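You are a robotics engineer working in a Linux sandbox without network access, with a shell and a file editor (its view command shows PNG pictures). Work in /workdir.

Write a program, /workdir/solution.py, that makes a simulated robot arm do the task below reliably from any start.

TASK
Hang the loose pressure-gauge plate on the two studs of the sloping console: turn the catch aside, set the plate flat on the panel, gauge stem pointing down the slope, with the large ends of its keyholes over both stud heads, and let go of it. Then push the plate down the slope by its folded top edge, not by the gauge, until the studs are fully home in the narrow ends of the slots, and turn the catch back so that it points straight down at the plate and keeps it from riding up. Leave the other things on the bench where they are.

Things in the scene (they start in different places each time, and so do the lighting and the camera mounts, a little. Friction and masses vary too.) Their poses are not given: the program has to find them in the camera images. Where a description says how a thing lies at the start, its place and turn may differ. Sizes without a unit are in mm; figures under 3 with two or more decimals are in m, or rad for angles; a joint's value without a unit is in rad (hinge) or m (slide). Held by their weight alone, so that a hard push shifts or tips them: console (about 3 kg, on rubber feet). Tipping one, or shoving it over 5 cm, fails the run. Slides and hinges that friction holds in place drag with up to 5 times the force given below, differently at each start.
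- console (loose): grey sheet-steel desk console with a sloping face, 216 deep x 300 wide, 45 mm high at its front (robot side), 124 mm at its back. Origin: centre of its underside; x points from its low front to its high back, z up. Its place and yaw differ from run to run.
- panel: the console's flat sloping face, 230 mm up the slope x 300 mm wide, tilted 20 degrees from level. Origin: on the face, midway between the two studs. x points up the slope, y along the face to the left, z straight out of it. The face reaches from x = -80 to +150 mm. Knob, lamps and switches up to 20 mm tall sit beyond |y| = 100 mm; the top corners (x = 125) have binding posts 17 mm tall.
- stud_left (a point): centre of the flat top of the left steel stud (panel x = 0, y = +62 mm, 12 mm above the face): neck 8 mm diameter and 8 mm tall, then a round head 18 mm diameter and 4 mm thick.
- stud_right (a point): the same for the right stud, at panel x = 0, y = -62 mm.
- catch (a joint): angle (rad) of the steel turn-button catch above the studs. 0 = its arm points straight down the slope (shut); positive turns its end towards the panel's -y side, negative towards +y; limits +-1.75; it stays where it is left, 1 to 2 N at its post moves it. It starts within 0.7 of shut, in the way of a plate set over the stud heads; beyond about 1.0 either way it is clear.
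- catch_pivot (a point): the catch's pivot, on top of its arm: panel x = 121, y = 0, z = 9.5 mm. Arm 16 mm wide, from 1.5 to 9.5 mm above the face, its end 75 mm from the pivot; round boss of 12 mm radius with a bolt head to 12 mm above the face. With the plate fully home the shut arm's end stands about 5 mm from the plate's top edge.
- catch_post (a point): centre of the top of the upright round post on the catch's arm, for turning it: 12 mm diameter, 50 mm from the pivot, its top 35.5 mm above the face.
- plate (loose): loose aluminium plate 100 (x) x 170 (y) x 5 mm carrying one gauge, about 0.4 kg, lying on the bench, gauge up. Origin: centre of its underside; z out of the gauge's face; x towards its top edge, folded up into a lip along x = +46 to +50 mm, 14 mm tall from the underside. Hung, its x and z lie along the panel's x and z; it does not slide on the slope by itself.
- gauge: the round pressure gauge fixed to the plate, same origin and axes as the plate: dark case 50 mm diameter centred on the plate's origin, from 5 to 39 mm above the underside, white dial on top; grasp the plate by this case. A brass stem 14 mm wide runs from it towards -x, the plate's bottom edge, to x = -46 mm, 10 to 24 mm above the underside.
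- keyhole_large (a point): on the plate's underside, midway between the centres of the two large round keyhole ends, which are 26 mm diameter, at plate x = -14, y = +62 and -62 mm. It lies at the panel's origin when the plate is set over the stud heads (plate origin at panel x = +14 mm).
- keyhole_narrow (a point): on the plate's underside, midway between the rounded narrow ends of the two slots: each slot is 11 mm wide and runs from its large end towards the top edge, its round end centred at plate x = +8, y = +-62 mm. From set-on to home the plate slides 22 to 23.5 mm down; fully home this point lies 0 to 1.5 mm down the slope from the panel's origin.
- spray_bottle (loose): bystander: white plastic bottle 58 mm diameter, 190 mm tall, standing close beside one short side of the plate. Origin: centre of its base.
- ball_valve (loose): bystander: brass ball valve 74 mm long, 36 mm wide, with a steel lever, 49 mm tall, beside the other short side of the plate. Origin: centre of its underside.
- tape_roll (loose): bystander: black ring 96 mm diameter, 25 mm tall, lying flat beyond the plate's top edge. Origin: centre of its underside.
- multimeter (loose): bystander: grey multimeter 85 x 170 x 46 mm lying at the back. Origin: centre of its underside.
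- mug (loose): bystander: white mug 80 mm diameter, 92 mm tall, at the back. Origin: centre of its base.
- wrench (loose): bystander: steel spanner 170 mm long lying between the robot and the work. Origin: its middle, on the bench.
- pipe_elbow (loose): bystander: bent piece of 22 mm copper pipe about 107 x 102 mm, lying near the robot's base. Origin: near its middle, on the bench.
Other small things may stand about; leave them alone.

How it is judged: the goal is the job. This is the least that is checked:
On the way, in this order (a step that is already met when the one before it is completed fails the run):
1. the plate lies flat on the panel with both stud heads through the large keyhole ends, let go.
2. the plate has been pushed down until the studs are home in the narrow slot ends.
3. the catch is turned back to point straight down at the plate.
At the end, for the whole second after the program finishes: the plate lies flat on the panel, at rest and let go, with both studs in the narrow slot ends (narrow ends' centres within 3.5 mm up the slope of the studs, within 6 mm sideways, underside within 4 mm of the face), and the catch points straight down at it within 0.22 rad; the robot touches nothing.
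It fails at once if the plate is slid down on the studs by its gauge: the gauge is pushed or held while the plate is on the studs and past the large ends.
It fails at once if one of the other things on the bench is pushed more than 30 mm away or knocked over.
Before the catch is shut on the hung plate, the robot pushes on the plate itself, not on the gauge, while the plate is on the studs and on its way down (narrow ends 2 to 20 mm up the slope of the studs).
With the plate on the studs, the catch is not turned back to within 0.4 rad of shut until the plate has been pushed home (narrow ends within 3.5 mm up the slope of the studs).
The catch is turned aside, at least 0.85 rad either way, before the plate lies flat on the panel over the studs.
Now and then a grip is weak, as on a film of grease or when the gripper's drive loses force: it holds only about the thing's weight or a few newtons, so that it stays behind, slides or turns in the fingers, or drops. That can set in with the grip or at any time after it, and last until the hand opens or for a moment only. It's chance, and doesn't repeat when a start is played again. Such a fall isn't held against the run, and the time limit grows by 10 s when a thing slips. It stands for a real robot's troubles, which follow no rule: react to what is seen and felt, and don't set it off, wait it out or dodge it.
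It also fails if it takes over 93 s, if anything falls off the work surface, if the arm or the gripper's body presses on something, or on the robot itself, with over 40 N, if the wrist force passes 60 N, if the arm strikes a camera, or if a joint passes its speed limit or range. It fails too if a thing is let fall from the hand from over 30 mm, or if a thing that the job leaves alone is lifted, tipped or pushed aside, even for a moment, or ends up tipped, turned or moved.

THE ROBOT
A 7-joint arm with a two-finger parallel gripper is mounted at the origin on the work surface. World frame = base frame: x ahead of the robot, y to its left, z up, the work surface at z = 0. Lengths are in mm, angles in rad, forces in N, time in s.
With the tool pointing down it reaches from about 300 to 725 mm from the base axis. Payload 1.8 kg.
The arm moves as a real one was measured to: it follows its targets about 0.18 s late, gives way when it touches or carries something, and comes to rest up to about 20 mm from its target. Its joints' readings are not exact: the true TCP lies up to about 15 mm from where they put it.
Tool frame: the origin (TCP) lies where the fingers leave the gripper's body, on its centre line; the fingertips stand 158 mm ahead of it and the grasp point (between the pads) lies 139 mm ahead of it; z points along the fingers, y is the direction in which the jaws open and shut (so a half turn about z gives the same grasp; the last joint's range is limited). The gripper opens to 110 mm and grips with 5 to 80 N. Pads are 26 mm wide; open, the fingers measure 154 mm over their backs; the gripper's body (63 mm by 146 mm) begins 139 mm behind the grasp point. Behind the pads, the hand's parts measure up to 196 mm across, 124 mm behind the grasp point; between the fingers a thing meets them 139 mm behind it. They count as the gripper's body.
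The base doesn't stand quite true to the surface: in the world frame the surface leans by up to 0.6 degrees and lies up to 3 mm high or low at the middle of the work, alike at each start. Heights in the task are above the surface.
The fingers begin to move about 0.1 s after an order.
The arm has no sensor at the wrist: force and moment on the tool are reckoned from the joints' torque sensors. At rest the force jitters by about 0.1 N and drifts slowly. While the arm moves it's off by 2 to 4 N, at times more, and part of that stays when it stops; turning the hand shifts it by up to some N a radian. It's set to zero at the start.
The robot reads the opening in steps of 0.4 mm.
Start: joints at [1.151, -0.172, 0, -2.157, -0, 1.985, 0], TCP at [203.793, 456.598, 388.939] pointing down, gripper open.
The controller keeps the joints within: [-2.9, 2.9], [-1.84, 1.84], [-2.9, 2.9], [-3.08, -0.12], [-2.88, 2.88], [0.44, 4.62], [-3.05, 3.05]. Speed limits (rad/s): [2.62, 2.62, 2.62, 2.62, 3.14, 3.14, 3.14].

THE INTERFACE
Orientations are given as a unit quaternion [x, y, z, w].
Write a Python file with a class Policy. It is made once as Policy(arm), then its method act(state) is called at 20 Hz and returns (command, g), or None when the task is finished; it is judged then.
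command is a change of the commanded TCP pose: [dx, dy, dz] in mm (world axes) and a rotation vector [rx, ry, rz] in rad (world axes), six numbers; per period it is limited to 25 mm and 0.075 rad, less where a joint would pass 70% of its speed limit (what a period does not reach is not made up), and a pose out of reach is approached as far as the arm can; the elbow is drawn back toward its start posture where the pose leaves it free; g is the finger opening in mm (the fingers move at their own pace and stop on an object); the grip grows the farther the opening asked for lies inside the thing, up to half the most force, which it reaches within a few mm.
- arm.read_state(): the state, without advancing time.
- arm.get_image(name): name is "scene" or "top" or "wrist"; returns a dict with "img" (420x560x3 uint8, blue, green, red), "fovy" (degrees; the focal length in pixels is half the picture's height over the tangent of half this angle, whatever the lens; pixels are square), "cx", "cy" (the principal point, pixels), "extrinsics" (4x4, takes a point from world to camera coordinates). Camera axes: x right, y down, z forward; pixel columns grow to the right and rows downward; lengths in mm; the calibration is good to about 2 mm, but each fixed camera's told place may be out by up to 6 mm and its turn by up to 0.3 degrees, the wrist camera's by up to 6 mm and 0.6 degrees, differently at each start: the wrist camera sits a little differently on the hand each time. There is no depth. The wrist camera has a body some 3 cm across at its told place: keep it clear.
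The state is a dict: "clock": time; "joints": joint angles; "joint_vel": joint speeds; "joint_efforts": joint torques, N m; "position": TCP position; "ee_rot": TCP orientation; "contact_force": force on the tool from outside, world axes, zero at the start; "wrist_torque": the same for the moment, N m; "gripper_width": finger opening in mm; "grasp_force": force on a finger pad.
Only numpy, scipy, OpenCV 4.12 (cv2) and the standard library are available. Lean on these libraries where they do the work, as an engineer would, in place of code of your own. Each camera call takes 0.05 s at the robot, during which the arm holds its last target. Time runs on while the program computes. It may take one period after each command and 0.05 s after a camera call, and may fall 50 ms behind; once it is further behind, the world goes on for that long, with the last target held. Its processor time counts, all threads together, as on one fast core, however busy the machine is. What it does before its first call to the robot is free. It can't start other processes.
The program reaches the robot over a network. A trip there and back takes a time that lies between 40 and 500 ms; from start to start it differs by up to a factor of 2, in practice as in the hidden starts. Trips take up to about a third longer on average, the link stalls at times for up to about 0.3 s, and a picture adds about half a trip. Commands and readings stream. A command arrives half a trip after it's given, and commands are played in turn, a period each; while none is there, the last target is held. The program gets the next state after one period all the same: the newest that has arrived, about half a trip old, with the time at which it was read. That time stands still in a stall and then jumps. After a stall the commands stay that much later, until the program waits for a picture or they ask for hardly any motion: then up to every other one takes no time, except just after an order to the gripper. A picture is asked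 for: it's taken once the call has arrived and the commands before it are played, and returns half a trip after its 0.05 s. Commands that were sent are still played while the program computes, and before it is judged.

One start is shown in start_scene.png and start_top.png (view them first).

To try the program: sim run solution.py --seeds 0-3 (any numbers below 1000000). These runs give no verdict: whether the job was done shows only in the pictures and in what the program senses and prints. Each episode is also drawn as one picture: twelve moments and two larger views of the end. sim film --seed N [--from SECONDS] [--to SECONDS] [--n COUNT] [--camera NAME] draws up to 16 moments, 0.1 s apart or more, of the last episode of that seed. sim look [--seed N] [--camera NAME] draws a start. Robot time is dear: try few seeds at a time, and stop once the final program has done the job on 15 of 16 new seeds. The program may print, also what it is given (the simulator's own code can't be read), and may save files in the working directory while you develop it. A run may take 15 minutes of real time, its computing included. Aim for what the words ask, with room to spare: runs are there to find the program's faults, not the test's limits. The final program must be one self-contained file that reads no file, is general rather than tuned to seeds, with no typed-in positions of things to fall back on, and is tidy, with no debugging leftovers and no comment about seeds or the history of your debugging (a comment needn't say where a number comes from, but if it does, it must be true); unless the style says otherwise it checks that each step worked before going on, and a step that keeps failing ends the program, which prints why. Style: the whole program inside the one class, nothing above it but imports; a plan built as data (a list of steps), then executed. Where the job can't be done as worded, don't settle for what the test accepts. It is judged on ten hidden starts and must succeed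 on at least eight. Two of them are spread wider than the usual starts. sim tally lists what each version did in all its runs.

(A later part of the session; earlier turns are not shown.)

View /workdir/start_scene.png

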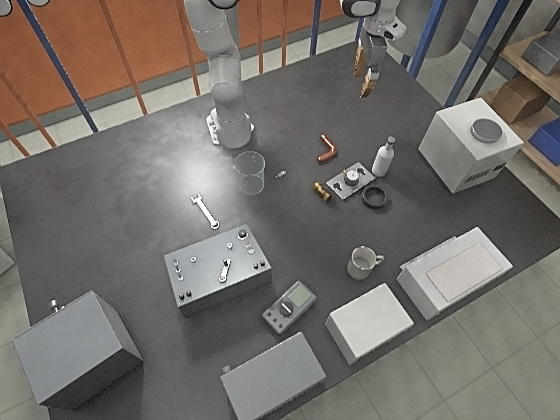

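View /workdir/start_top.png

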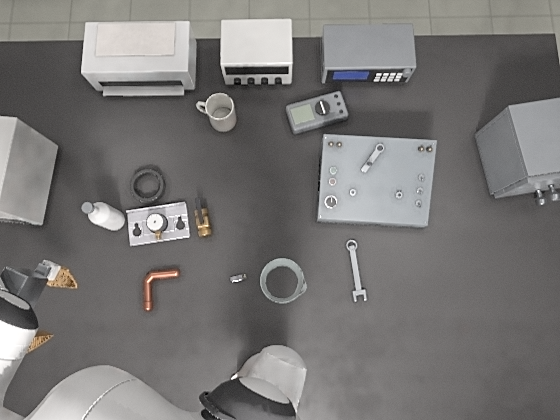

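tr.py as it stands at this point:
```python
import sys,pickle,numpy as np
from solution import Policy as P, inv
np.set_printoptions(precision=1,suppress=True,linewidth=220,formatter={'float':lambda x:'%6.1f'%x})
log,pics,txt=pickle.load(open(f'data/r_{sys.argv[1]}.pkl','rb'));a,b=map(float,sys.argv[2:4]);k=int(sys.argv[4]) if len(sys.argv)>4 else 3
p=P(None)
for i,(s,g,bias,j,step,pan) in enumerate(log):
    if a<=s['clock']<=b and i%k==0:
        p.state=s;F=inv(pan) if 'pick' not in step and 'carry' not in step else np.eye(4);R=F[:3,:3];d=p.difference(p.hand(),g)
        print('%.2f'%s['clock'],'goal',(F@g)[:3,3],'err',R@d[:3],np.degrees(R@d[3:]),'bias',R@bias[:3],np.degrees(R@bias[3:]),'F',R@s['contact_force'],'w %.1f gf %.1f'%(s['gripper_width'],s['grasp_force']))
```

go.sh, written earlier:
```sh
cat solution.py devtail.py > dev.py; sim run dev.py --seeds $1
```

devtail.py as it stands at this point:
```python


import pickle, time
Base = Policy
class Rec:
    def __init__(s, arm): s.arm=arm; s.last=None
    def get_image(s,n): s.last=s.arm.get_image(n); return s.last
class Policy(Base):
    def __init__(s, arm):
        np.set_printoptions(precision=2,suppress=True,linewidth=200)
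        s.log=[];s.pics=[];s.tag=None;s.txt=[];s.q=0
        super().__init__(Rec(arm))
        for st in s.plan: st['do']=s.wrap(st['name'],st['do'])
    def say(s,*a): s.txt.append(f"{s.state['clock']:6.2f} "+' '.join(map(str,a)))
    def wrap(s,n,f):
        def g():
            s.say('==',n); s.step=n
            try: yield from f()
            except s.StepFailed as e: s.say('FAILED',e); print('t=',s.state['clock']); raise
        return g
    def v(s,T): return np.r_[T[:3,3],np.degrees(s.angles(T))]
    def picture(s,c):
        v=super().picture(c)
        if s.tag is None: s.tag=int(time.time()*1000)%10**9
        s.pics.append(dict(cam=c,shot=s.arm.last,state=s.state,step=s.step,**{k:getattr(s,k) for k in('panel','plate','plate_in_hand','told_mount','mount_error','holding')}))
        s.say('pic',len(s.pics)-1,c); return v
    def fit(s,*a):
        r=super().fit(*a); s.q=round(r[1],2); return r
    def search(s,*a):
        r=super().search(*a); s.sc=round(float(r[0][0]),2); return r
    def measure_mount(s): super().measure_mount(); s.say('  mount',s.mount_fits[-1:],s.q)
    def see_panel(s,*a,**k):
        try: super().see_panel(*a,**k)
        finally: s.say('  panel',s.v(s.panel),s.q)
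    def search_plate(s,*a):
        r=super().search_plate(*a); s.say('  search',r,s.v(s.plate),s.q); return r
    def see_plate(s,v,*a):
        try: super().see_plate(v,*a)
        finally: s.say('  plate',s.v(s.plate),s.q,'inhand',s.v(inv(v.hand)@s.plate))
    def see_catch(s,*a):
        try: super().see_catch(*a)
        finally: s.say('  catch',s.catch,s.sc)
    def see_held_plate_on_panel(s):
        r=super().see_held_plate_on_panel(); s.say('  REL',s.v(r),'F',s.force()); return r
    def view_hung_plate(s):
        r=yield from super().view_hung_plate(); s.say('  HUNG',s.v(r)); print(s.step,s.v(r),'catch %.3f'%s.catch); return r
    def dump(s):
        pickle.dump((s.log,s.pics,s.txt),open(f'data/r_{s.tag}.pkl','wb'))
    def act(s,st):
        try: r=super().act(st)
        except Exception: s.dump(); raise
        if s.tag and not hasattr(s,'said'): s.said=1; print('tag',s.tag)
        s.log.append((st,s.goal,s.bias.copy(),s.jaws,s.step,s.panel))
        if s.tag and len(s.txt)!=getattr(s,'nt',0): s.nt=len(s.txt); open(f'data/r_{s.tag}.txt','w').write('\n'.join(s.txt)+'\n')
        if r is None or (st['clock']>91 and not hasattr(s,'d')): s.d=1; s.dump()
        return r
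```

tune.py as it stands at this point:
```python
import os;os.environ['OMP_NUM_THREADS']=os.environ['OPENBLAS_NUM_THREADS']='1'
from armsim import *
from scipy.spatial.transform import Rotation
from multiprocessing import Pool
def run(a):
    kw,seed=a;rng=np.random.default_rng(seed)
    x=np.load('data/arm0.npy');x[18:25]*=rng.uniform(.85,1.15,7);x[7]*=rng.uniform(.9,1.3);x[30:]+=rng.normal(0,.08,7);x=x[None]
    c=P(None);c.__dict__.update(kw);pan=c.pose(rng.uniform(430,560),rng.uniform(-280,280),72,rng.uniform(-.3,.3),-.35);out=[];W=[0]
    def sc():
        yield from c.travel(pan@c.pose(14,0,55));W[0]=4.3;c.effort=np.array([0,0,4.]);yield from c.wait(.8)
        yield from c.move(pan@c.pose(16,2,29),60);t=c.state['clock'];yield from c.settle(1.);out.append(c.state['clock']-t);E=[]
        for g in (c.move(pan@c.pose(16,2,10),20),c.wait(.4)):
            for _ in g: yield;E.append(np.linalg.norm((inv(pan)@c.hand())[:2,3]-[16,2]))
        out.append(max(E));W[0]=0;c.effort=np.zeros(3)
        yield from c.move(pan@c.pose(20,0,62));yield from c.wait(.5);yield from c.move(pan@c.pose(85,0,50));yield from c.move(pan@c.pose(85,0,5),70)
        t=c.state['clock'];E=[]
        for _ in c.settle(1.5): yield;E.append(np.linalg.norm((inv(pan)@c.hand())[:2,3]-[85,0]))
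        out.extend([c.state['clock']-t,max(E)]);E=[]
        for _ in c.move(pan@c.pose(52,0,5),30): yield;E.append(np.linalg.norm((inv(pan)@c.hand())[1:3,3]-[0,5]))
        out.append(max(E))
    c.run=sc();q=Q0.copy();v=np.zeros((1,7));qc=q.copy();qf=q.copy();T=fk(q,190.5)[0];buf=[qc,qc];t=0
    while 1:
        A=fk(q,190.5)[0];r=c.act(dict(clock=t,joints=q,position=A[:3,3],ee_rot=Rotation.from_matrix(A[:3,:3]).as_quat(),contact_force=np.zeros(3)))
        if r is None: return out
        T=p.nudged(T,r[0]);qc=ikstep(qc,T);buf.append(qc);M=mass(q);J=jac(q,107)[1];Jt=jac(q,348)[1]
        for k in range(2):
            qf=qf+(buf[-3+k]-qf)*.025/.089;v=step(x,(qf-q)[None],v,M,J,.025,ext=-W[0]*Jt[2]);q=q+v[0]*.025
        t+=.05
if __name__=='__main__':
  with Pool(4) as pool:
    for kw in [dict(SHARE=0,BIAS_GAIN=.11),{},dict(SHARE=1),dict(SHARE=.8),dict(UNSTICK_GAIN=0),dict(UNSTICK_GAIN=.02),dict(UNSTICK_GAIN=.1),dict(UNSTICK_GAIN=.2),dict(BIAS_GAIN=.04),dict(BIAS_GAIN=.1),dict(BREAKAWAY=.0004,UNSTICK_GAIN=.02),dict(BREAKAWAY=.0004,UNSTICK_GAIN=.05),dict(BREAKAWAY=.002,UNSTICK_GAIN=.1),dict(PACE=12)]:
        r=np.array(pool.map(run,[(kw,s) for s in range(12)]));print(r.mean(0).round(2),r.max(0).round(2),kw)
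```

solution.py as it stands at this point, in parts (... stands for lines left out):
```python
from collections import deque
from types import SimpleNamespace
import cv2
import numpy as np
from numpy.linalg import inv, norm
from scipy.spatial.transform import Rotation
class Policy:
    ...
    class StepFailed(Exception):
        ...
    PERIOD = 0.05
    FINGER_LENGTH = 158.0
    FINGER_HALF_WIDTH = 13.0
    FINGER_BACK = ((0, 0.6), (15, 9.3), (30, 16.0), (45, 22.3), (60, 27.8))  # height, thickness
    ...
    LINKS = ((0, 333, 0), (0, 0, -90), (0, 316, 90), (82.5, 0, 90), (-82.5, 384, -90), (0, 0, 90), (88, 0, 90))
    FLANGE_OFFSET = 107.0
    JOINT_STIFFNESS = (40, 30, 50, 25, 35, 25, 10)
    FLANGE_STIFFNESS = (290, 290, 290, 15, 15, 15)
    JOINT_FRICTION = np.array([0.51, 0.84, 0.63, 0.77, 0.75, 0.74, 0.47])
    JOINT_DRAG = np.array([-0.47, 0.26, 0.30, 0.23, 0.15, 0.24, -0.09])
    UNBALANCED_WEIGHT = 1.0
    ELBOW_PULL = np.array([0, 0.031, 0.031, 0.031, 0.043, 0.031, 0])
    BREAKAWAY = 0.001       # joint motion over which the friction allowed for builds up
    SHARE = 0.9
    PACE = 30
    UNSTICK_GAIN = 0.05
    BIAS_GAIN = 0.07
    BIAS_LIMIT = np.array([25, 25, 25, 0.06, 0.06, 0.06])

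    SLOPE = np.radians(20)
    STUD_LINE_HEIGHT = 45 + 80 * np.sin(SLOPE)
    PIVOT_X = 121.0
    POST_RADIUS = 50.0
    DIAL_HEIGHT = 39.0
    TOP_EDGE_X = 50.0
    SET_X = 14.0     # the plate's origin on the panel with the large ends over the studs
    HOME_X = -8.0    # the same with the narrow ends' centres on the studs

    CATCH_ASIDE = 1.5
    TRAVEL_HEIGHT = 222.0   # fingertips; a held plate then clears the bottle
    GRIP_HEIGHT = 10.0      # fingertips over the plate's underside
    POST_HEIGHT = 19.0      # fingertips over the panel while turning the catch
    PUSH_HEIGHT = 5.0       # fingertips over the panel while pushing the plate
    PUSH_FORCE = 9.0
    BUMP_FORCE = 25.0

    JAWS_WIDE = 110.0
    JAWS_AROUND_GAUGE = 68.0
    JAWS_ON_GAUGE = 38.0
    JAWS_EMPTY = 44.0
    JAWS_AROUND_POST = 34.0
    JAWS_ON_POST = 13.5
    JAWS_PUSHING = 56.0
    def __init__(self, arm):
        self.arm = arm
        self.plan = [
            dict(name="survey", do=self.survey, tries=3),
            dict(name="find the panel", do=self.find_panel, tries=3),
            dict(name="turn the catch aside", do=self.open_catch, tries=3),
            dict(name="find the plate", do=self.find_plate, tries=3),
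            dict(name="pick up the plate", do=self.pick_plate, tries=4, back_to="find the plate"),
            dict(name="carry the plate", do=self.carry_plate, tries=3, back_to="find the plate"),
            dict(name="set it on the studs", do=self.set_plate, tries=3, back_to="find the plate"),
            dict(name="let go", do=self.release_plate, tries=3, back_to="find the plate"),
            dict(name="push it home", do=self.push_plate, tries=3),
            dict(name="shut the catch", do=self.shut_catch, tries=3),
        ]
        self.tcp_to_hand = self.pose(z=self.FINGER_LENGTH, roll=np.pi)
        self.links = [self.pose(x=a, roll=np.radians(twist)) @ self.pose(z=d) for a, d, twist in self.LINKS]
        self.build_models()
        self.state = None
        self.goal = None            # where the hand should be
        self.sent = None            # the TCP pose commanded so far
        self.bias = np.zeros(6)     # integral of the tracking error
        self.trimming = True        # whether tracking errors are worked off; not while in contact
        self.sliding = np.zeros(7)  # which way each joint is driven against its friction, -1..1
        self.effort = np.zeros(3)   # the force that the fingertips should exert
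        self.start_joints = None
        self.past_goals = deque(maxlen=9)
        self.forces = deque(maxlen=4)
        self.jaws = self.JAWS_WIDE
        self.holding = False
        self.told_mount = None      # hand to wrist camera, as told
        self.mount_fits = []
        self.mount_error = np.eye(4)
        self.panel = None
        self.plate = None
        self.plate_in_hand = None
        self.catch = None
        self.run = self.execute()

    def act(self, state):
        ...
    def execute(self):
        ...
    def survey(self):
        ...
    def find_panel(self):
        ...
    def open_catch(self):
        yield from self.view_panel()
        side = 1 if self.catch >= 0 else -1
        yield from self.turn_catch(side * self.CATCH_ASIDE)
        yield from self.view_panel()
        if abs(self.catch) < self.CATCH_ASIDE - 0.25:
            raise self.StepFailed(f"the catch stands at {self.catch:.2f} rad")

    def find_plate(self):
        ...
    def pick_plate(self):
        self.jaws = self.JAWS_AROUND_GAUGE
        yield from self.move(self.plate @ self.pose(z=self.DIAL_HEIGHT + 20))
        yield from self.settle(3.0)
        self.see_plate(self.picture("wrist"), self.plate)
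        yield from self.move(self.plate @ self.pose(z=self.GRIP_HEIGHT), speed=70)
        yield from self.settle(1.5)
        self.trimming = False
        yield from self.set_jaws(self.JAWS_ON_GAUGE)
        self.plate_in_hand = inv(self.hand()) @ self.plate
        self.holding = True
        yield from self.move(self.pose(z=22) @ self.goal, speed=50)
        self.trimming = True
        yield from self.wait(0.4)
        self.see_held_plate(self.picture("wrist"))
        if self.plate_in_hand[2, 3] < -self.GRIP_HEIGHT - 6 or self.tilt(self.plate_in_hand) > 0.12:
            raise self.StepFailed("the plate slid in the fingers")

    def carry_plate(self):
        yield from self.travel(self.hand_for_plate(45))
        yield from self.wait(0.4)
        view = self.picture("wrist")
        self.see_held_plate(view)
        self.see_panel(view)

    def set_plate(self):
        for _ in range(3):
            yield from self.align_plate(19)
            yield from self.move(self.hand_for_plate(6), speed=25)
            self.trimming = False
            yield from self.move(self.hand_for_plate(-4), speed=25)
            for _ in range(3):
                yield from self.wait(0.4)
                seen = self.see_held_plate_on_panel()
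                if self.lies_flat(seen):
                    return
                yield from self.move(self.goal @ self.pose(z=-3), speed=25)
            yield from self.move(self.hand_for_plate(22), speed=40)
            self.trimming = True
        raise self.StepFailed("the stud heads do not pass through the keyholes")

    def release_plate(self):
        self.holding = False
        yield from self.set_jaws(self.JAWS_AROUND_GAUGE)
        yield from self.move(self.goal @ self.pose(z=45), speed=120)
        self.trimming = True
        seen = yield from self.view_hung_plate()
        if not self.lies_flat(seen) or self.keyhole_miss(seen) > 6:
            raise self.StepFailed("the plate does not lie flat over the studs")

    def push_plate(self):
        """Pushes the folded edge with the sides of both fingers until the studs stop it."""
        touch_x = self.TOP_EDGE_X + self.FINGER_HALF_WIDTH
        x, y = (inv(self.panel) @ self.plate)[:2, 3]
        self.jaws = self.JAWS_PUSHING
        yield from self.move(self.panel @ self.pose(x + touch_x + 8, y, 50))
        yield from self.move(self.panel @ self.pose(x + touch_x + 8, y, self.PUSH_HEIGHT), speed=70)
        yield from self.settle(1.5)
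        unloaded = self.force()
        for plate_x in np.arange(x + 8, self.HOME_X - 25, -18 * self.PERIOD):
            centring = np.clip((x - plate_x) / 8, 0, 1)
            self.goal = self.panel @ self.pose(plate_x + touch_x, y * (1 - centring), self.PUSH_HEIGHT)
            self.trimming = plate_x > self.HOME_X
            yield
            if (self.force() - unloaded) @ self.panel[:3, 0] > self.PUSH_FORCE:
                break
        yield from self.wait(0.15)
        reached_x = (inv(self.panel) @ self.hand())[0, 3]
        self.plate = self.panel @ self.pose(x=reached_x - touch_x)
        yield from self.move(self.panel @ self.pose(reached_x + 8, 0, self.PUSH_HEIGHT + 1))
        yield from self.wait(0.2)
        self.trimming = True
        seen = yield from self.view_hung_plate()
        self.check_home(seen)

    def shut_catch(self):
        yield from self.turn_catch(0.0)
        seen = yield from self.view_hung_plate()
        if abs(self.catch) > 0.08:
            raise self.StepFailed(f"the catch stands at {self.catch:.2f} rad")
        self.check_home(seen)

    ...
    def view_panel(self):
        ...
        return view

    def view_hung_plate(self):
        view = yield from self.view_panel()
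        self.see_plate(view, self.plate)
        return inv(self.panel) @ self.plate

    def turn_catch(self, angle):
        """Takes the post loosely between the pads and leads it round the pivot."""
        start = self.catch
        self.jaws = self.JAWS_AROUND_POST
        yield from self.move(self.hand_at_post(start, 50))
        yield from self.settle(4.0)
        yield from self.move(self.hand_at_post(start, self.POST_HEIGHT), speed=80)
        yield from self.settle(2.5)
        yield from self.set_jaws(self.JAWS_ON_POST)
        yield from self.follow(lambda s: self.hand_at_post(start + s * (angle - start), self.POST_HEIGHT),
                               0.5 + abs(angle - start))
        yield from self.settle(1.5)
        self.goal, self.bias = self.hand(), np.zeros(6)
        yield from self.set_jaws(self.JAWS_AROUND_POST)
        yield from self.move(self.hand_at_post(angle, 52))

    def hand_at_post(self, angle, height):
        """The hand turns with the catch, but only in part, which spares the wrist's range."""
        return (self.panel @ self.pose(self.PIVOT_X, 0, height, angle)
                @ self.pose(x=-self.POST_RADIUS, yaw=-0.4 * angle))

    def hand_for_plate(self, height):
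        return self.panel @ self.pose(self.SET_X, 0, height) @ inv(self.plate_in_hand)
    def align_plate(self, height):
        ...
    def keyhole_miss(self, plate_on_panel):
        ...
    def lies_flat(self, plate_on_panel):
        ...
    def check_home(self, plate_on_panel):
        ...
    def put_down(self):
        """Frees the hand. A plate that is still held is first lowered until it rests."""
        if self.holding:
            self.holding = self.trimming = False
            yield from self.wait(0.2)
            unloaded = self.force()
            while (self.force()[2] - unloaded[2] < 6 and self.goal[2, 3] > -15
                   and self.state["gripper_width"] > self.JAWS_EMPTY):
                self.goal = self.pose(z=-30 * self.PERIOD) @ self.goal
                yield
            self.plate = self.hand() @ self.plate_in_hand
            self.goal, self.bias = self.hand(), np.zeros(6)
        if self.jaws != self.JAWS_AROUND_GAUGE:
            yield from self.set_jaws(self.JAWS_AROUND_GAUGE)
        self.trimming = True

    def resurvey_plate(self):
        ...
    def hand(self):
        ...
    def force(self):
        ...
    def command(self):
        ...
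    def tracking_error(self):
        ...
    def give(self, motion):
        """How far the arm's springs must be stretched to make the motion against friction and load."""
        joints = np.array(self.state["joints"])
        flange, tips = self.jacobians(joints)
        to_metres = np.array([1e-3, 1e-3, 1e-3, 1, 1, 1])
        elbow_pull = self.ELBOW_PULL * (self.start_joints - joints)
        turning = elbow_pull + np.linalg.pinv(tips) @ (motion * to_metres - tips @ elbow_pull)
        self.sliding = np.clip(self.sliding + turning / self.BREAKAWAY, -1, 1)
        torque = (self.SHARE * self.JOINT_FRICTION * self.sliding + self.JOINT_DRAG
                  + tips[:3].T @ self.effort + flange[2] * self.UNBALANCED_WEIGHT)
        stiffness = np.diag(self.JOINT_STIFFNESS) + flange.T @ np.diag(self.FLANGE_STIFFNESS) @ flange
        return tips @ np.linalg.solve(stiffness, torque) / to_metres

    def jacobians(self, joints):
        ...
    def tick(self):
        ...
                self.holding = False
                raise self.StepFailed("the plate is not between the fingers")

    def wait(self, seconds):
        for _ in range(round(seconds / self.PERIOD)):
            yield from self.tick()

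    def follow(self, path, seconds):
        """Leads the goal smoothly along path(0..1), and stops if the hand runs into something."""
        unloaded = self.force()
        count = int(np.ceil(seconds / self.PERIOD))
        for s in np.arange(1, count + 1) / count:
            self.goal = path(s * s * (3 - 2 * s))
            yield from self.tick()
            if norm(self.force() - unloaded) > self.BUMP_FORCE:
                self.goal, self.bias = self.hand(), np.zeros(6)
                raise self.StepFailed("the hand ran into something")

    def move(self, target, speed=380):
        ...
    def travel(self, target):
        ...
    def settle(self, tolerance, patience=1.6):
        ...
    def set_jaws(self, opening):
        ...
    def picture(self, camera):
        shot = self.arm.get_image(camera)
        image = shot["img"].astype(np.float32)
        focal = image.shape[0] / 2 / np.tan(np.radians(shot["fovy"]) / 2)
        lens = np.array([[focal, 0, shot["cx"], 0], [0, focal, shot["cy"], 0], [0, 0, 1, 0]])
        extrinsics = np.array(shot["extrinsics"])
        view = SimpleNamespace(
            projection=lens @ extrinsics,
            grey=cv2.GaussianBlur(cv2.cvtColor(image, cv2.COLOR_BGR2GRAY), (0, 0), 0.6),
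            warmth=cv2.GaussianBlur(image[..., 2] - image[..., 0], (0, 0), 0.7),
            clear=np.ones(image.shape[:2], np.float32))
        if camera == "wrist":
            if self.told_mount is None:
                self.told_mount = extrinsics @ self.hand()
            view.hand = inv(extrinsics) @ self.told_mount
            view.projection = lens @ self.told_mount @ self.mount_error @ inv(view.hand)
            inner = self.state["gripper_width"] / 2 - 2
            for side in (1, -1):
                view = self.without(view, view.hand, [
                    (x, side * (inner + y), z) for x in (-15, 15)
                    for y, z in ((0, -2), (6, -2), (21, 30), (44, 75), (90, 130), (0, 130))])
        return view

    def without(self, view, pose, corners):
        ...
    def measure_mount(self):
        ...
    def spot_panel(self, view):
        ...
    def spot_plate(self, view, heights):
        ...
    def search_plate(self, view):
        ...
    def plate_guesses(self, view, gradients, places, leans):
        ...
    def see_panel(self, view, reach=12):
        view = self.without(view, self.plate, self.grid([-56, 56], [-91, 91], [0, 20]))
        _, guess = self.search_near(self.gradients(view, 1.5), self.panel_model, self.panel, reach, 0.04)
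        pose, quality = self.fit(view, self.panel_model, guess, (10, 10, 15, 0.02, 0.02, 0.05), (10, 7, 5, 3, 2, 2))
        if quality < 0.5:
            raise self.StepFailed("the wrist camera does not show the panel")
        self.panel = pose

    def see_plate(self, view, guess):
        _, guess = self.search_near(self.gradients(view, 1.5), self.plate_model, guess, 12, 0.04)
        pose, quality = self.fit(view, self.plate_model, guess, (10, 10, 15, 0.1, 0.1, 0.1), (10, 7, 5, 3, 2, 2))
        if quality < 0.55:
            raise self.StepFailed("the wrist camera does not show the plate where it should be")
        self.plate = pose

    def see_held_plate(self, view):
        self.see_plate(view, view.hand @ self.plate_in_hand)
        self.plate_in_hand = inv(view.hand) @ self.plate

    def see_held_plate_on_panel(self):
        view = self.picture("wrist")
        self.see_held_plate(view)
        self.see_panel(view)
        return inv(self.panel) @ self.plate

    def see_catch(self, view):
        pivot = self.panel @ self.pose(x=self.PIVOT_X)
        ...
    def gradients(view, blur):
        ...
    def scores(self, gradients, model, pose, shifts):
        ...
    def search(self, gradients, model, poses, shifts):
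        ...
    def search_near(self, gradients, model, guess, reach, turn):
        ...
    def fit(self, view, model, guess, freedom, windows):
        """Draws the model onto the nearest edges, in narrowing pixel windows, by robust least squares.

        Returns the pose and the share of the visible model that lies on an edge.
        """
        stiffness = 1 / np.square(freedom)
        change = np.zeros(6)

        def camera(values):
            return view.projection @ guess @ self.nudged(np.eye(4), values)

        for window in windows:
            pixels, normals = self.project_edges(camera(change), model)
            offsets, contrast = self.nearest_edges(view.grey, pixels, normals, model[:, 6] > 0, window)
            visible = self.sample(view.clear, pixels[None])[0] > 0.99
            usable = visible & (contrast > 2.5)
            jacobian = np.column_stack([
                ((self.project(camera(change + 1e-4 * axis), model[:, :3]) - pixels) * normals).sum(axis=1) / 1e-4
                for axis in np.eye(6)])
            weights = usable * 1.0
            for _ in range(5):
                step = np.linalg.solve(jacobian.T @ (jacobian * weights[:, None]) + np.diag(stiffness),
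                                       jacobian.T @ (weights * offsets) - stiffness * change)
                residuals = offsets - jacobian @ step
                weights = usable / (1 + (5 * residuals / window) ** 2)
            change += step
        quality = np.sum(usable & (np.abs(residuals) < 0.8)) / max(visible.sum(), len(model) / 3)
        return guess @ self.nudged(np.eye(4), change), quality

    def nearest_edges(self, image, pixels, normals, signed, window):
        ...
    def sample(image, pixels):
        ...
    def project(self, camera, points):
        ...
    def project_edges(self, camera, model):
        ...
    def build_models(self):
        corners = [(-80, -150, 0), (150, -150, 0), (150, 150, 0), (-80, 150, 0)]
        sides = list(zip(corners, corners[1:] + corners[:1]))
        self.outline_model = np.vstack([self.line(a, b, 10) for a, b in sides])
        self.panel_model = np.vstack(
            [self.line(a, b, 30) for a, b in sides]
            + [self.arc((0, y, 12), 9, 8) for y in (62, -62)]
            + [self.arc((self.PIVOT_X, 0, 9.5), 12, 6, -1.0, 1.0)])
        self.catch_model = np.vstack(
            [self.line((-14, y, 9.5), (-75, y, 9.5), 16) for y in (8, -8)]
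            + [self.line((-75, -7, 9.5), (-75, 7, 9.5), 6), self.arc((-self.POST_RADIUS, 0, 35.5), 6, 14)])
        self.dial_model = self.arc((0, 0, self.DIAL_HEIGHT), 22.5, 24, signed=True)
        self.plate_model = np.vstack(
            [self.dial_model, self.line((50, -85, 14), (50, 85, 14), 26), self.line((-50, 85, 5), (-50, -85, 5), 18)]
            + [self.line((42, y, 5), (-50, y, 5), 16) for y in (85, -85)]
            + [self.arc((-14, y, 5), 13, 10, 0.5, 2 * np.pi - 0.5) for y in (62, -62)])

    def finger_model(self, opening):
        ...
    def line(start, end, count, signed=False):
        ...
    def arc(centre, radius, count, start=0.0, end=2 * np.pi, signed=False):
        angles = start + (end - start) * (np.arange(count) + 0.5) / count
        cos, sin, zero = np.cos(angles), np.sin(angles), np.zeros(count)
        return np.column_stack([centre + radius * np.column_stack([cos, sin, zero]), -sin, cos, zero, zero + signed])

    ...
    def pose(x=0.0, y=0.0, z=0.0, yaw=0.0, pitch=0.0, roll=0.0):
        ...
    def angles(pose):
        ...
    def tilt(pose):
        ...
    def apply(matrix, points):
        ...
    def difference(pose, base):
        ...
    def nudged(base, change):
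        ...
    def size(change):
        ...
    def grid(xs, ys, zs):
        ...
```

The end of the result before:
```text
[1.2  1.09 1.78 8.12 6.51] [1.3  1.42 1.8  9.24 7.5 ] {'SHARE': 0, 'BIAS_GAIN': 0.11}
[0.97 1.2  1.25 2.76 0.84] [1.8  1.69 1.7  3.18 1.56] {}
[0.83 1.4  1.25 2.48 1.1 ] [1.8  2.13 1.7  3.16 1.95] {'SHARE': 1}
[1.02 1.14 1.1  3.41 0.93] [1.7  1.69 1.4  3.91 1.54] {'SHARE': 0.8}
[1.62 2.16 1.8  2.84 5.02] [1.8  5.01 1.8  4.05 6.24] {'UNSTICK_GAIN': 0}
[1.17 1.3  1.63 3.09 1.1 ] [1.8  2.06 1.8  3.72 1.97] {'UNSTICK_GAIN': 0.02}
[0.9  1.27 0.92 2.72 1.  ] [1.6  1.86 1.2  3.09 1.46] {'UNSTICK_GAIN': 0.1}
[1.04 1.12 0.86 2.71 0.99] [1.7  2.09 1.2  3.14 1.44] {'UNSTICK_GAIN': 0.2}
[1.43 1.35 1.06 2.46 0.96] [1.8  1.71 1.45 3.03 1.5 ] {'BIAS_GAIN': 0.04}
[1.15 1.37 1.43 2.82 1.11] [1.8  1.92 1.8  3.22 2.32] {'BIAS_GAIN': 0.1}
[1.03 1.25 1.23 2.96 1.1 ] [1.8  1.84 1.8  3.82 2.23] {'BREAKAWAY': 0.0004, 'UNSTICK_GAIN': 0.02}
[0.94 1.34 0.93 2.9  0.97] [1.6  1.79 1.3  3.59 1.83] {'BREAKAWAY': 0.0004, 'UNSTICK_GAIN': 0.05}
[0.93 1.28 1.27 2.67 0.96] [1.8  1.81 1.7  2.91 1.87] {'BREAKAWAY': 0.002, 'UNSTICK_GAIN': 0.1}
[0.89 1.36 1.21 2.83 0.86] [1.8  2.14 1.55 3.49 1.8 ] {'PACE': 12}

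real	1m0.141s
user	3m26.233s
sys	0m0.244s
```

```bash
cd /workdir; cat > ed.py <<'E'
class Ed:
    def __init__(s,f='solution.py'): s.f=f; s.s=open(f).read()
    def r(s,a,b):
        assert s.s.count(a)==1,(s.s.count(a),a); s.s=s.s.replace(a,b)
    def m(s,name,new):
        import re
        a=s.s.index(f'    def {name}(');b=a+re.search(r'\n\n    (def |@|# --)',s.s[a:]).start()
        s.s=s.s[:a]+new.strip('\n')+s.s[b:]
    def w(s): open(s.f,'w').write(s.s)
E
python3 - <<'E'
from ed import Ed
e=Ed()
e.r('''    SHARE = 0.9
    PACE = 30
    UNSTICK_GAIN = 0.05
    BIAS_GAIN = 0.07
''','''    FRICTION_SHARE = 0.9    # allowing for too much friction would make the arm hunt
    UNSTICK_GAIN = 0.12
    BIAS_GAIN = 0.06
''')
e.r('self.PACE','30');e.r('self.SHARE','self.FRICTION_SHARE')
e.r("    PUSH_FORCE = 9.0\n","    PUSH_FORCE = 7.0\n    PLATE_WEIGHT = np.array([0, 0, 3.9])\n")
e.r('''        yield from self.move(self.pose(z=22) @ self.goal, speed=50)
        self.trimming = True
''','''        yield from self.exert(self.PLATE_WEIGHT, 0.2)
        yield from self.move(self.pose(z=22) @ self.goal, speed=50)
        self.trimming = True
''')
e.m('set_plate','''
    def set_plate(self):
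        for _ in range(3):
            yield from self.align_plate(19)
            yield from self.move(self.hand_for_plate(-1), speed=25)
            self.trimming = False
            for press in (1.5, 4.0):
                yield from self.exert(-press * self.panel[:3, 2], 0.3)
                yield from self.wait(0.3)
                if self.lies_flat(self.see_held_plate_on_panel()):
                    return
            yield from self.exert(self.PLATE_WEIGHT, 0.2)
            yield from self.move(self.hand_for_plate(24), speed=40)
            self.trimming = True
        raise self.StepFailed("the stud heads do not pass through the keyholes")
''')
e.r('''        self.holding = False
        yield from self.set_jaws(self.JAWS_AROUND_GAUGE)
''','''        self.holding = False
        yield from self.exert(np.zeros(3), 0.1)
        yield from self.set_jaws(self.JAWS_AROUND_GAUGE)
''')
e.m('push_plate','''
    def push_plate(self):
        """Pushes the folded edge with the sides of both fingers until the studs stop it."""
        x, y = (inv(self.panel) @ self.plate)[:2, 3]
        start, end = x + 10, self.HOME_X - 2

        def hand_behind(plate_x, height=self.PUSH_HEIGHT):
            centring = np.clip((x - plate_x) / 8, 0, 1)
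            return self.panel @ self.pose(plate_x + self.TOP_EDGE_X + self.FINGER_HALF_WIDTH, y * (1 - centring), height)

        self.jaws = self.JAWS_PUSHING
        yield from self.move(hand_behind(start, 48))
        yield from self.settle(3.0)
        yield from self.move(hand_behind(start), speed=70)
        yield from self.settle(2.5)
        yield from self.follow(lambda s: hand_behind(start + s * (end - start)), 1.6)
        self.trimming = False
        yield from self.exert(-self.PUSH_FORCE * self.panel[:3, 0], 0.5)
        yield from self.wait(0.3)
        reached = (inv(self.panel) @ self.hand())[0, 3] - self.TOP_EDGE_X - self.FINGER_HALF_WIDTH
        self.plate = self.panel @ self.pose(x=reached)
        yield from self.exert(np.zeros(3), 0.2)
        yield from self.move(hand_behind(reached + 7))
        self.trimming = True
        self.check_home((yield from self.view_hung_plate()))
''')
e.m('turn_catch','''
    def turn_catch(self, angle):
        """Takes the post loosely between the pads and leads it round the pivot."""
        start = self.catch
        end = angle + np.copysign(self.POST_PLAY, angle - start)
        self.jaws = self.JAWS_AROUND_POST
        yield from self.move(self.hand_at_post(start, 50))
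        yield from self.settle(4.0)
        yield from self.move(self.hand_at_post(start, self.POST_HEIGHT), speed=80)
        yield from self.settle(3.0)
        yield from self.set_jaws(self.JAWS_ON_POST)
        unloaded_bias = self.bias
        yield from self.follow(lambda s: self.hand_at_post(start + s * (end - start), self.POST_HEIGHT),
                               0.5 + abs(end - start))
        yield from self.settle(1.8, patience=2.5)
        self.bias = unloaded_bias
        yield from self.set_jaws(self.JAWS_AROUND_POST)
''')
e.r("    CATCH_ASIDE = 1.5\n","    CATCH_ASIDE = 1.5\n    POST_PLAY = 0.03        # angle by which the catch trails the hand that leads it\n")
e.r('''    def follow(self, path''','''    def exert(self, force, seconds):
        for self.effort in np.linspace(self.effort, force, round(seconds / self.PERIOD) + 1)[1:]:
            yield from self.tick()

    def follow(self, path''')
e.r('''            self.goal, self.bias = self.hand(), np.zeros(6)
        if self.jaws''','''            self.goal, self.bias = self.hand(), np.zeros(6)
        self.effort = np.zeros(3)
        if self.jaws''')
e.w()
E
sed -i 's/s.step,s.panel))/s.step,s.panel,s.sent))/' devtail.py; time sh go.sh 1-4
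```

```text
seed 1: ran (73.12 s, 0.45 s of it while the program computed)
  peaks (forces smoothed over 0.04 s; joint_speed as a share of its limit): {'wrist_N': 17.74, 'joint_speed': 0.38}
  printed:
    tag 218495643
    let go [12.55 -0.05  2.59 -0.03  3.79  0.12] catch 1.452
    t= 35.45
    'let go' failed, trying again: the plate does not lie flat over the studs
    let go [14.67  0.94  0.07  0.04 -0.57  0.04] catch 1.452
    push it home [-9.21 -0.47  0.21 -0.06 -0.48 -0.04] catch 1.452
    shut the catch [-9.21 -0.69  0.48  0.   -0.07  0.05] catch 0.036
    Done: the plate is home on the studs and the catch is shut.
seed 2: ran (53.66 s, 0.05 s of it while the program computed)
  peaks (forces smoothed over 0.04 s; joint_speed as a share of its limit): {'wrist_N': 9.4, 'joint_speed': 0.44}
  printed:
    tag 218495766
    let go [14.07 -0.89 -0.78 -0.08  0.26 -0.15] catch 1.476
    push it home [-9.78 -0.92 -0.97  0.04  0.55 -0.25] catch 1.476
    shut the catch [-9.89 -0.85 -1.17 -0.07  0.65 -0.21] catch 0.000
    Done: the plate is home on the studs and the catch is shut.
seed 3: ran (53.09 s, 0.16 s of it while the program computed)
  peaks (forces smoothed over 0.04 s; joint_speed as a share of its limit): {'wrist_N': 8.02, 'joint_speed': 0.51}
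  printed:
    tag 218495658
    let go [13.63  0.18 -0.62 -0.03  0.41  0.1 ] catch 1.488
    push it home [-9.68  0.69 -0.54 -0.15  0.92  0.34] catch 1.488
    shut the catch [-9.68  0.59 -0.85 -0.06  0.87  0.26] catch 0.048
    Done: the plate is home on the studs and the catch is shut.
seed 4: ran (50.98 s, 0.07 s of it while the program computed)
  peaks (forces smoothed over 0.04 s; joint_speed as a share of its limit): {'wrist_N': 9.79, 'joint_speed': 0.43}
  printed:
    tag 218495871
    let go [13.63 -0.14 -0.43 -0.01  0.35 -0.36] catch 1.464
    push it home [-9.56 -0.32 -0.65  0.03  0.33 -0.3 ] catch 1.464
    shut the catch [-9.63 -0.3  -0.6   0.02  0.4  -0.37] catch 0.012
    Done: the plate is home on the studs and the catch is shut.
seed 1 drawn, picture: /workdir/pics/film_12_1.png
seed 2 drawn, picture: /workdir/pics/film_12_2.png
seed 3 drawn, picture: /workdir/pics/film_12_3.png
seed 4 drawn, picture: /workdir/pics/film_12_4.png
4 run

real	1m55.342s
user	0m0.037s
sys	0m0.027s
```

```bash
cd /workdir; sed -n '/pick up/,/FAILED/p' data/r_218495643.txt | head -50; grep -h REL data/r_218495{766,658,871}.txt; python3 tr.py 218495643 28 35.5 3
cat > show.py <<'E'
import sys,pickle,numpy as np,cv2
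from solution import Policy as P, inv
class A:
    def get_image(s,n): return s.shot
def restore(d):
    a=A();a.shot=d['shot'];p=P(a)
    for k in('state','panel','plate','plate_in_hand','told_mount','mount_error','holding'): setattr(p,k,d[k])
    return p,p.picture(d['cam'])
def overlay(p,v,img,items,k=3):
    I=cv2.resize(img,None,fx=k,fy=k,interpolation=cv2.INTER_CUBIC)
    for M,T in items:
        for u in p.project(v.projection@T,M[:,:3]):
            vis=p.sample(v.clear,u[None,None])[0,0]>.99
            cv2.circle(I,tuple(np.round((u+.5)*k-.5).astype(int)),1,(0,0,255) if vis else (255,0,0),-1)
    return I
if __name__=='__main__':
    out=[]
    for a in sys.argv[1:]:
        t,i=a.split(':');i=int(i);log,pics,txt=pickle.load(open(f'data/r_{t}.pkl','rb'));p,v=restore(pics[i])
        try: p.see_held_plate(v) if p.holding else p.see_plate(v,p.plate)
        except Exception as e: print(e)
        out.append(overlay(p,v,pics[i]['shot']['img'],[(p.plate_model,p.plate)])[350:1050,380:1330])
    if len(out)%2: out.append(0*out[0])
    cv2.imwrite('m.png',np.vstack([np.hstack(out[i:i+2]) for i in range(0,len(out),2)]))
E
python3 show.py 218495643:{10,11,12,13}
```

View /workdir/m.png

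```text
 17.54 == pick up the plate
 19.38 pic 7 wrist
 19.38   plate [482.83 286.17   5.18  -3.02  -1.47  -0.  ] 0.99 inhand [ -3.92   1.43 -60.74   0.29   0.18  -0.07]
 22.62 pic 8 wrist
 22.62   plate [484.61 287.1   30.49  -2.85  -1.73   0.05] 0.97 inhand [ -1.41  -0.04 -10.19   0.18   0.08   0.06]
 22.62 == carry the plate
 27.81 pic 9 wrist
 27.81   plate [ 474.87 -229.34  120.84   10.42  -14.89   -1.12] 0.72 inhand [-2.96  0.11 -8.73  0.22  4.78  0.1 ]
 27.81   panel [ 483.09 -225.68   76.18   10.46  -20.26   -0.73] 0.89
 27.81 == set it on the studs
 29.61 pic 10 wrist
 29.61   plate [ 491.61 -224.79   98.4    10.57  -24.53   -1.22] 0.97 inhand [ -1.69   0.08 -10.75   0.27   0.44  -0.11]
 29.61   panel [ 483.04 -225.29   76.21   10.47  -20.3    -0.61] 0.93
 29.61   REL [15.69 -1.26 17.85  0.04 -4.23 -0.57] F [-5.33  0.85 -5.15]
 31.48 pic 11 wrist
 31.48   plate [ 489.09 -224.32   98.58   10.38  -20.26   -0.62] 0.94 inhand [ -1.7    0.08 -10.72   0.26   0.42  -0.1 ]
 31.48   panel [ 482.93 -225.68   76.45   10.47  -20.33   -0.72] 0.94
 31.48   REL [13.59 -0.03 18.56 -0.09  0.07  0.08] F [-4.94  0.43 -5.57]
 33.42 pic 12 wrist
 33.42   plate [ 495.32 -222.7    81.21   10.36  -20.18   -0.84] 0.91 inhand [ -1.63  -0.02 -10.54   0.19   0.46  -0.35]
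 33.42   panel [ 482.76 -225.19   76.39   10.48  -20.33   -0.8 ] 0.96
 33.42   REL [13.68  0.16  0.06 -0.11  0.16 -0.08] F [-8.88  0.72  3.27]
 33.42 == let go
 35.45 pic 13 wrist
 35.45   panel [ 482.6  -225.97   76.35   10.39  -20.22   -0.87] 0.91
 35.45   catch 1.4520000000000028 0.59
 35.45   plate [ 493.3  -224.03   83.13   10.3   -16.43   -0.72] 0.83 inhand [ -8.42  -1.78 -58.36  -0.16   3.92  -0.02]
 35.45   HUNG [12.55 -0.05  2.59 -0.03  3.79  0.12]
 35.45 FAILED the plate does not lie flat over the studs
 37.29 == pick up the plate
 39.33 pic 15 wrist
 39.33   plate [ 494.81 -223.75   81.43   10.35  -19.98   -0.8 ] 0.93 inhand [  1.53   4.16 -61.32  -0.13  -0.     0.34]
 44.18 pic 16 wrist
 44.18   plate [ 497.37 -225.44  104.73   10.47  -20.91   -0.94] 0.98 inhand [  0.44   0.06 -10.72   0.11  -0.68  -0.06]
 44.18 == carry the plate
 47.23 pic 17 wrist
 47.23   plate [ 478.01 -226.69  121.17   10.27  -19.8    -0.82] 0.98 inhand [  0.42   0.1  -10.71   0.09  -0.66  -0.  ]
 47.23   panel [ 482.65 -226.14   76.52   10.41  -20.27   -0.82] 0.94
 47.23 == set it on the studs
 49.83 pic 18 wrist
 49.83   plate [ 488.52 -225.48   99.47   10.35  -20.16   -0.85] 0.98 inhand [  0.38   0.07 -10.68   0.09  -0.54  -0.02]
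 49.83   panel [ 482.75 -225.65   76.62   10.44  -20.34   -0.9 ] 0.96
 49.83   REL [13.29 -1.19 19.43 -0.08  0.18  0.01] F [-5.08 -0.65 -4.17]
 51.77 pic 19 wrist
 51.77   plate [ 496.   -221.77   81.43   10.53  -20.33   -0.9 ] 0.95 inhand [  0.43   0.09 -10.66   0.1   -0.58  -0.02]
 51.77   panel [ 482.82 -225.13   76.57   10.47  -20.33   -0.93] 0.94
 51.77   REL [14.42  0.92 -0.14  0.06 -0.    0.06] F [-10.14   1.52   3.72]
 51.77 == let go
 53.87 pic 20 wrist
 53.87   panel [ 482.46 -226.03   76.57   10.38  -20.17   -0.88] 0.94
 29.84   REL [15.21  0.15 19.66  0.04 -0.09 -0.06] F [-2.14 -2.93 -3.81]
 31.84   REL [14.03 -0.93 -0.78 -0.06  0.14  0.07] F [-7.21 -2.21  1.79]
 29.59   REL [14.06 -0.8  19.27 -0.   -0.01 -0.26] F [ 0.49 -1.84 -5.44]
 31.56   REL [13.46  0.17 -0.89 -0.03  0.24  0.09] F [-3.17 -0.15  3.41]
 28.44   REL [14.75 -0.86 19.59  0.    0.03  0.11] F [ 1.23  4.97 -4.48]
 30.42   REL [13.53 -0.34 -0.45 -0.1   0.1  -0.07] F [-3.48  4.99  1.7 ]
Traceback (most recent call last):
  File "/workdir/tr.py", line 6, in <module>
    for i,(s,g,bias,j,step,pan) in enumerate(log):
          ^^^^^^^^^^^^^^^^^^^^^
ValueError: too many values to unpack (expected 6)
```

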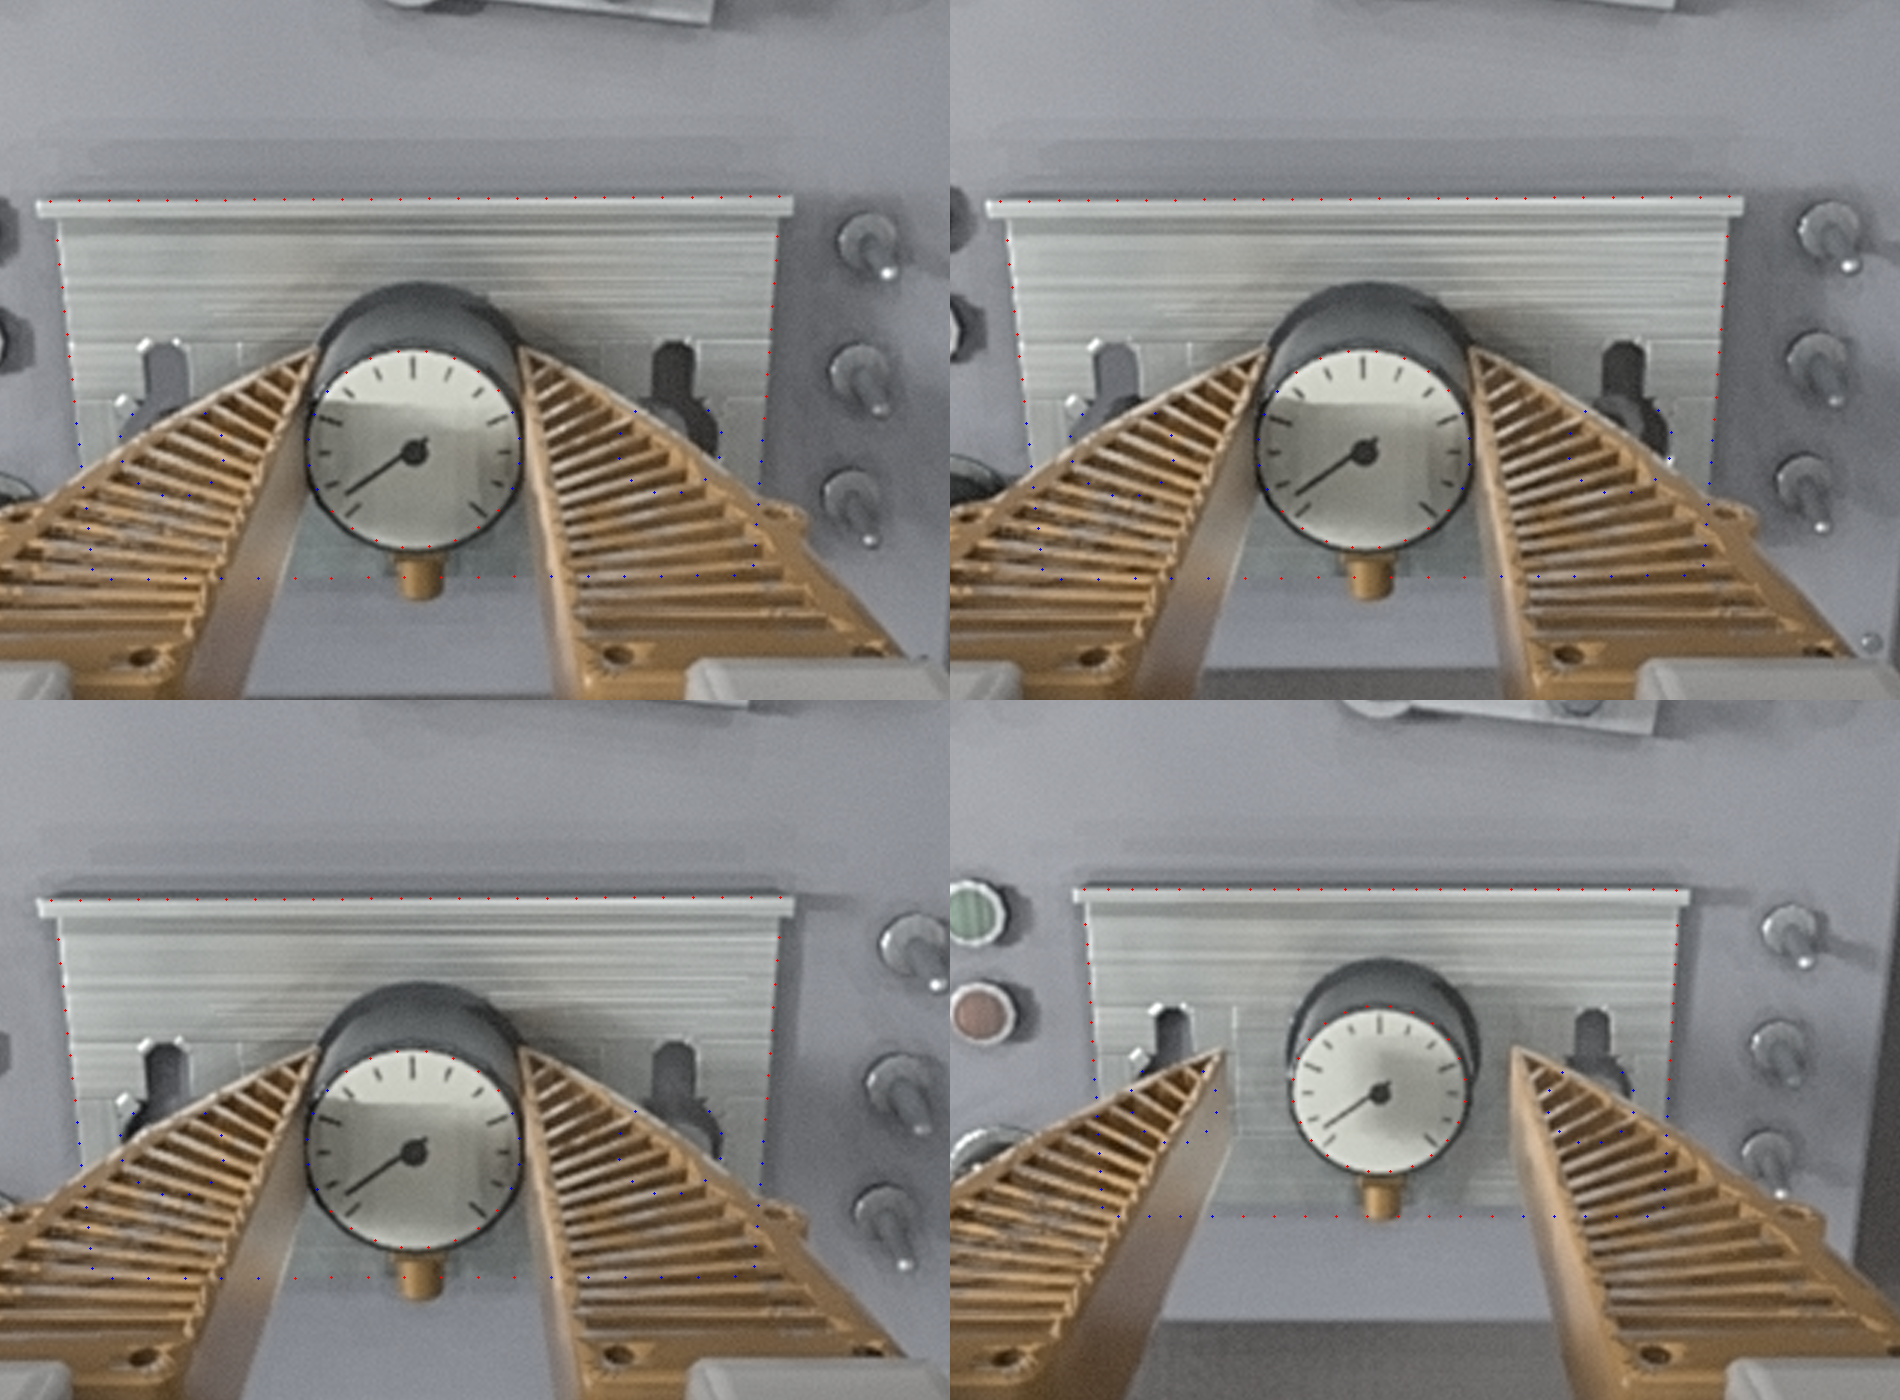

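```bash
cd /workdir; sed -i 's/j,step,pan) in/j,step,pan,*_) in/' tr.py
cat > reg.py <<'E'
import os;os.environ['OMP_NUM_THREADS']=os.environ['OPENBLAS_NUM_THREADS']='1'
from show import *
import glob,time
from multiprocessing import Pool
cv2.setNumThreads(1)
np.set_printoptions(precision=2,suppress=True,linewidth=200)
def one(f):
    log,pics,txt=pickle.load(open(f,'rb'));rng=np.random.default_rng(0);out=[]
    for i,d in enumerate(pics[:-1]):
        if d['cam']!='wrist' or d['step'] in('survey','find the panel','find the plate'): continue
        p,v=restore(d);nx=pics[i+1]
        for what in('plate','panel'):
            if what=='plate' and 'aside' in d['step'] or what=='panel' and 'pick' in d['step']: continue
            G=(v.hand@p.plate_in_hand if p.holding else d['plate']) if what=='plate' else d['panel'];R=[];t0=time.process_time()
            for k in range(6):
                g=G@p.pose(*rng.normal(0,1,6)*[2,2,2,.01,.015,.01]*(k>0))
                try:
                    if what=='plate': p.see_plate(v,g)
                    else: p.panel=g;p.see_panel(v)
                    R.append(p.difference(inv(G)@getattr(p,what),np.eye(4))*[1,1,1,57,57,57])
                except p.StepFailed: R.append(np.full(6,99.*(k+1)))
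            sp=np.ptp(R,axis=0);out.append(sp)
            if sp.max()>1: print(f,i,d['step'],what,sp,'%.3f'%((time.process_time()-t0)/6))
    return out
if __name__=='__main__':
    r=sum(Pool(4).map(one,sorted(glob.glob('data/r_*.pkl'))),[]);print(len(r),np.median(r,axis=0))
E
python3 reg.py | tail -25
python3 - <<'E'
from ed import Ed
e=Ed()
e.m('see_plate','''
    def see_plate(self, view, guess):
        """The lip's top and foot are easily confused, so the best of several fits is taken."""
        _, near = self.search_near(self.gradients(view, 1.0), self.plate_model, guess, 12, 0.04)
        pose, quality = near, 0
        for pitch, windows in ((0, (5, 3, 2, 2)), (0, (10, 7, 5, 3, 2, 2)), (-0.06, (4, 3, 2, 2)), (0.06, (4, 3, 2, 2))):
            start = pose @ self.pose(z=self.DIAL_HEIGHT, pitch=pitch) @ self.pose(z=-self.DIAL_HEIGHT)
            found = self.fit(view, self.plate_model, start, (10, 10, 15, 0.1, 0.1, 0.1), windows)
            if found[1] > quality:
                pose, quality = found
        if quality < 0.6:
            raise self.StepFailed("the wrist camera does not show the plate where it should be")
        self.plate = pose
''')
e.r('''            [self.dial_model, self.line((50, -85, 14), (50, 85, 14), 26), self.line((-50, 85, 5), (-50, -85, 5), 18)]
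''','''            [self.dial_model, self.arc((0, 0, 5), 25, 10, 1.0, -1.0, signed=True),
             self.line((50, -85, 14), (50, 85, 14), 22, signed=True), self.line((-50, 85, 5), (-50, -85, 5), 20)]
''')
e.r('''        return np.column_stack([centre + radius * np.column_stack([cos, sin, zero]), -sin, cos, zero, zero + signed])''','''        return np.column_stack([centre + radius * np.column_stack([cos, sin, zero]),
                                np.sign(end - start) * np.column_stack([-sin, cos, zero]), zero + signed])''')
e.r("np.sum(usable & (np.abs(residuals) < 0.8))","np.sum(usable / (1 + (residuals / 0.8) ** 4))")
e.w()
E
echo; python3 reg.py
```

```text
data/r_218495871.pkl 9 carry the plate panel [0.14 1.06 0.09 0.75 0.12 0.02] 0.020
data/r_218495871.pkl 12 let go panel [0.13 1.1  0.26 0.76 0.18 0.05] 0.010
data/r_218495643.pkl 9 carry the plate plate [1.28 0.02 2.06 0.2  4.45 0.04] 0.015
84 [0.02 0.06 0.03 0.07 0.05 0.01]

data/r_218495871.pkl 9 carry the plate panel [0.14 1.06 0.09 0.75 0.12 0.02] 0.012
data/r_218495871.pkl 12 let go panel [0.13 1.1  0.26 0.76 0.18 0.05] 0.009
84 [0.02 0.04 0.03 0.05 0.05 0.01]
```

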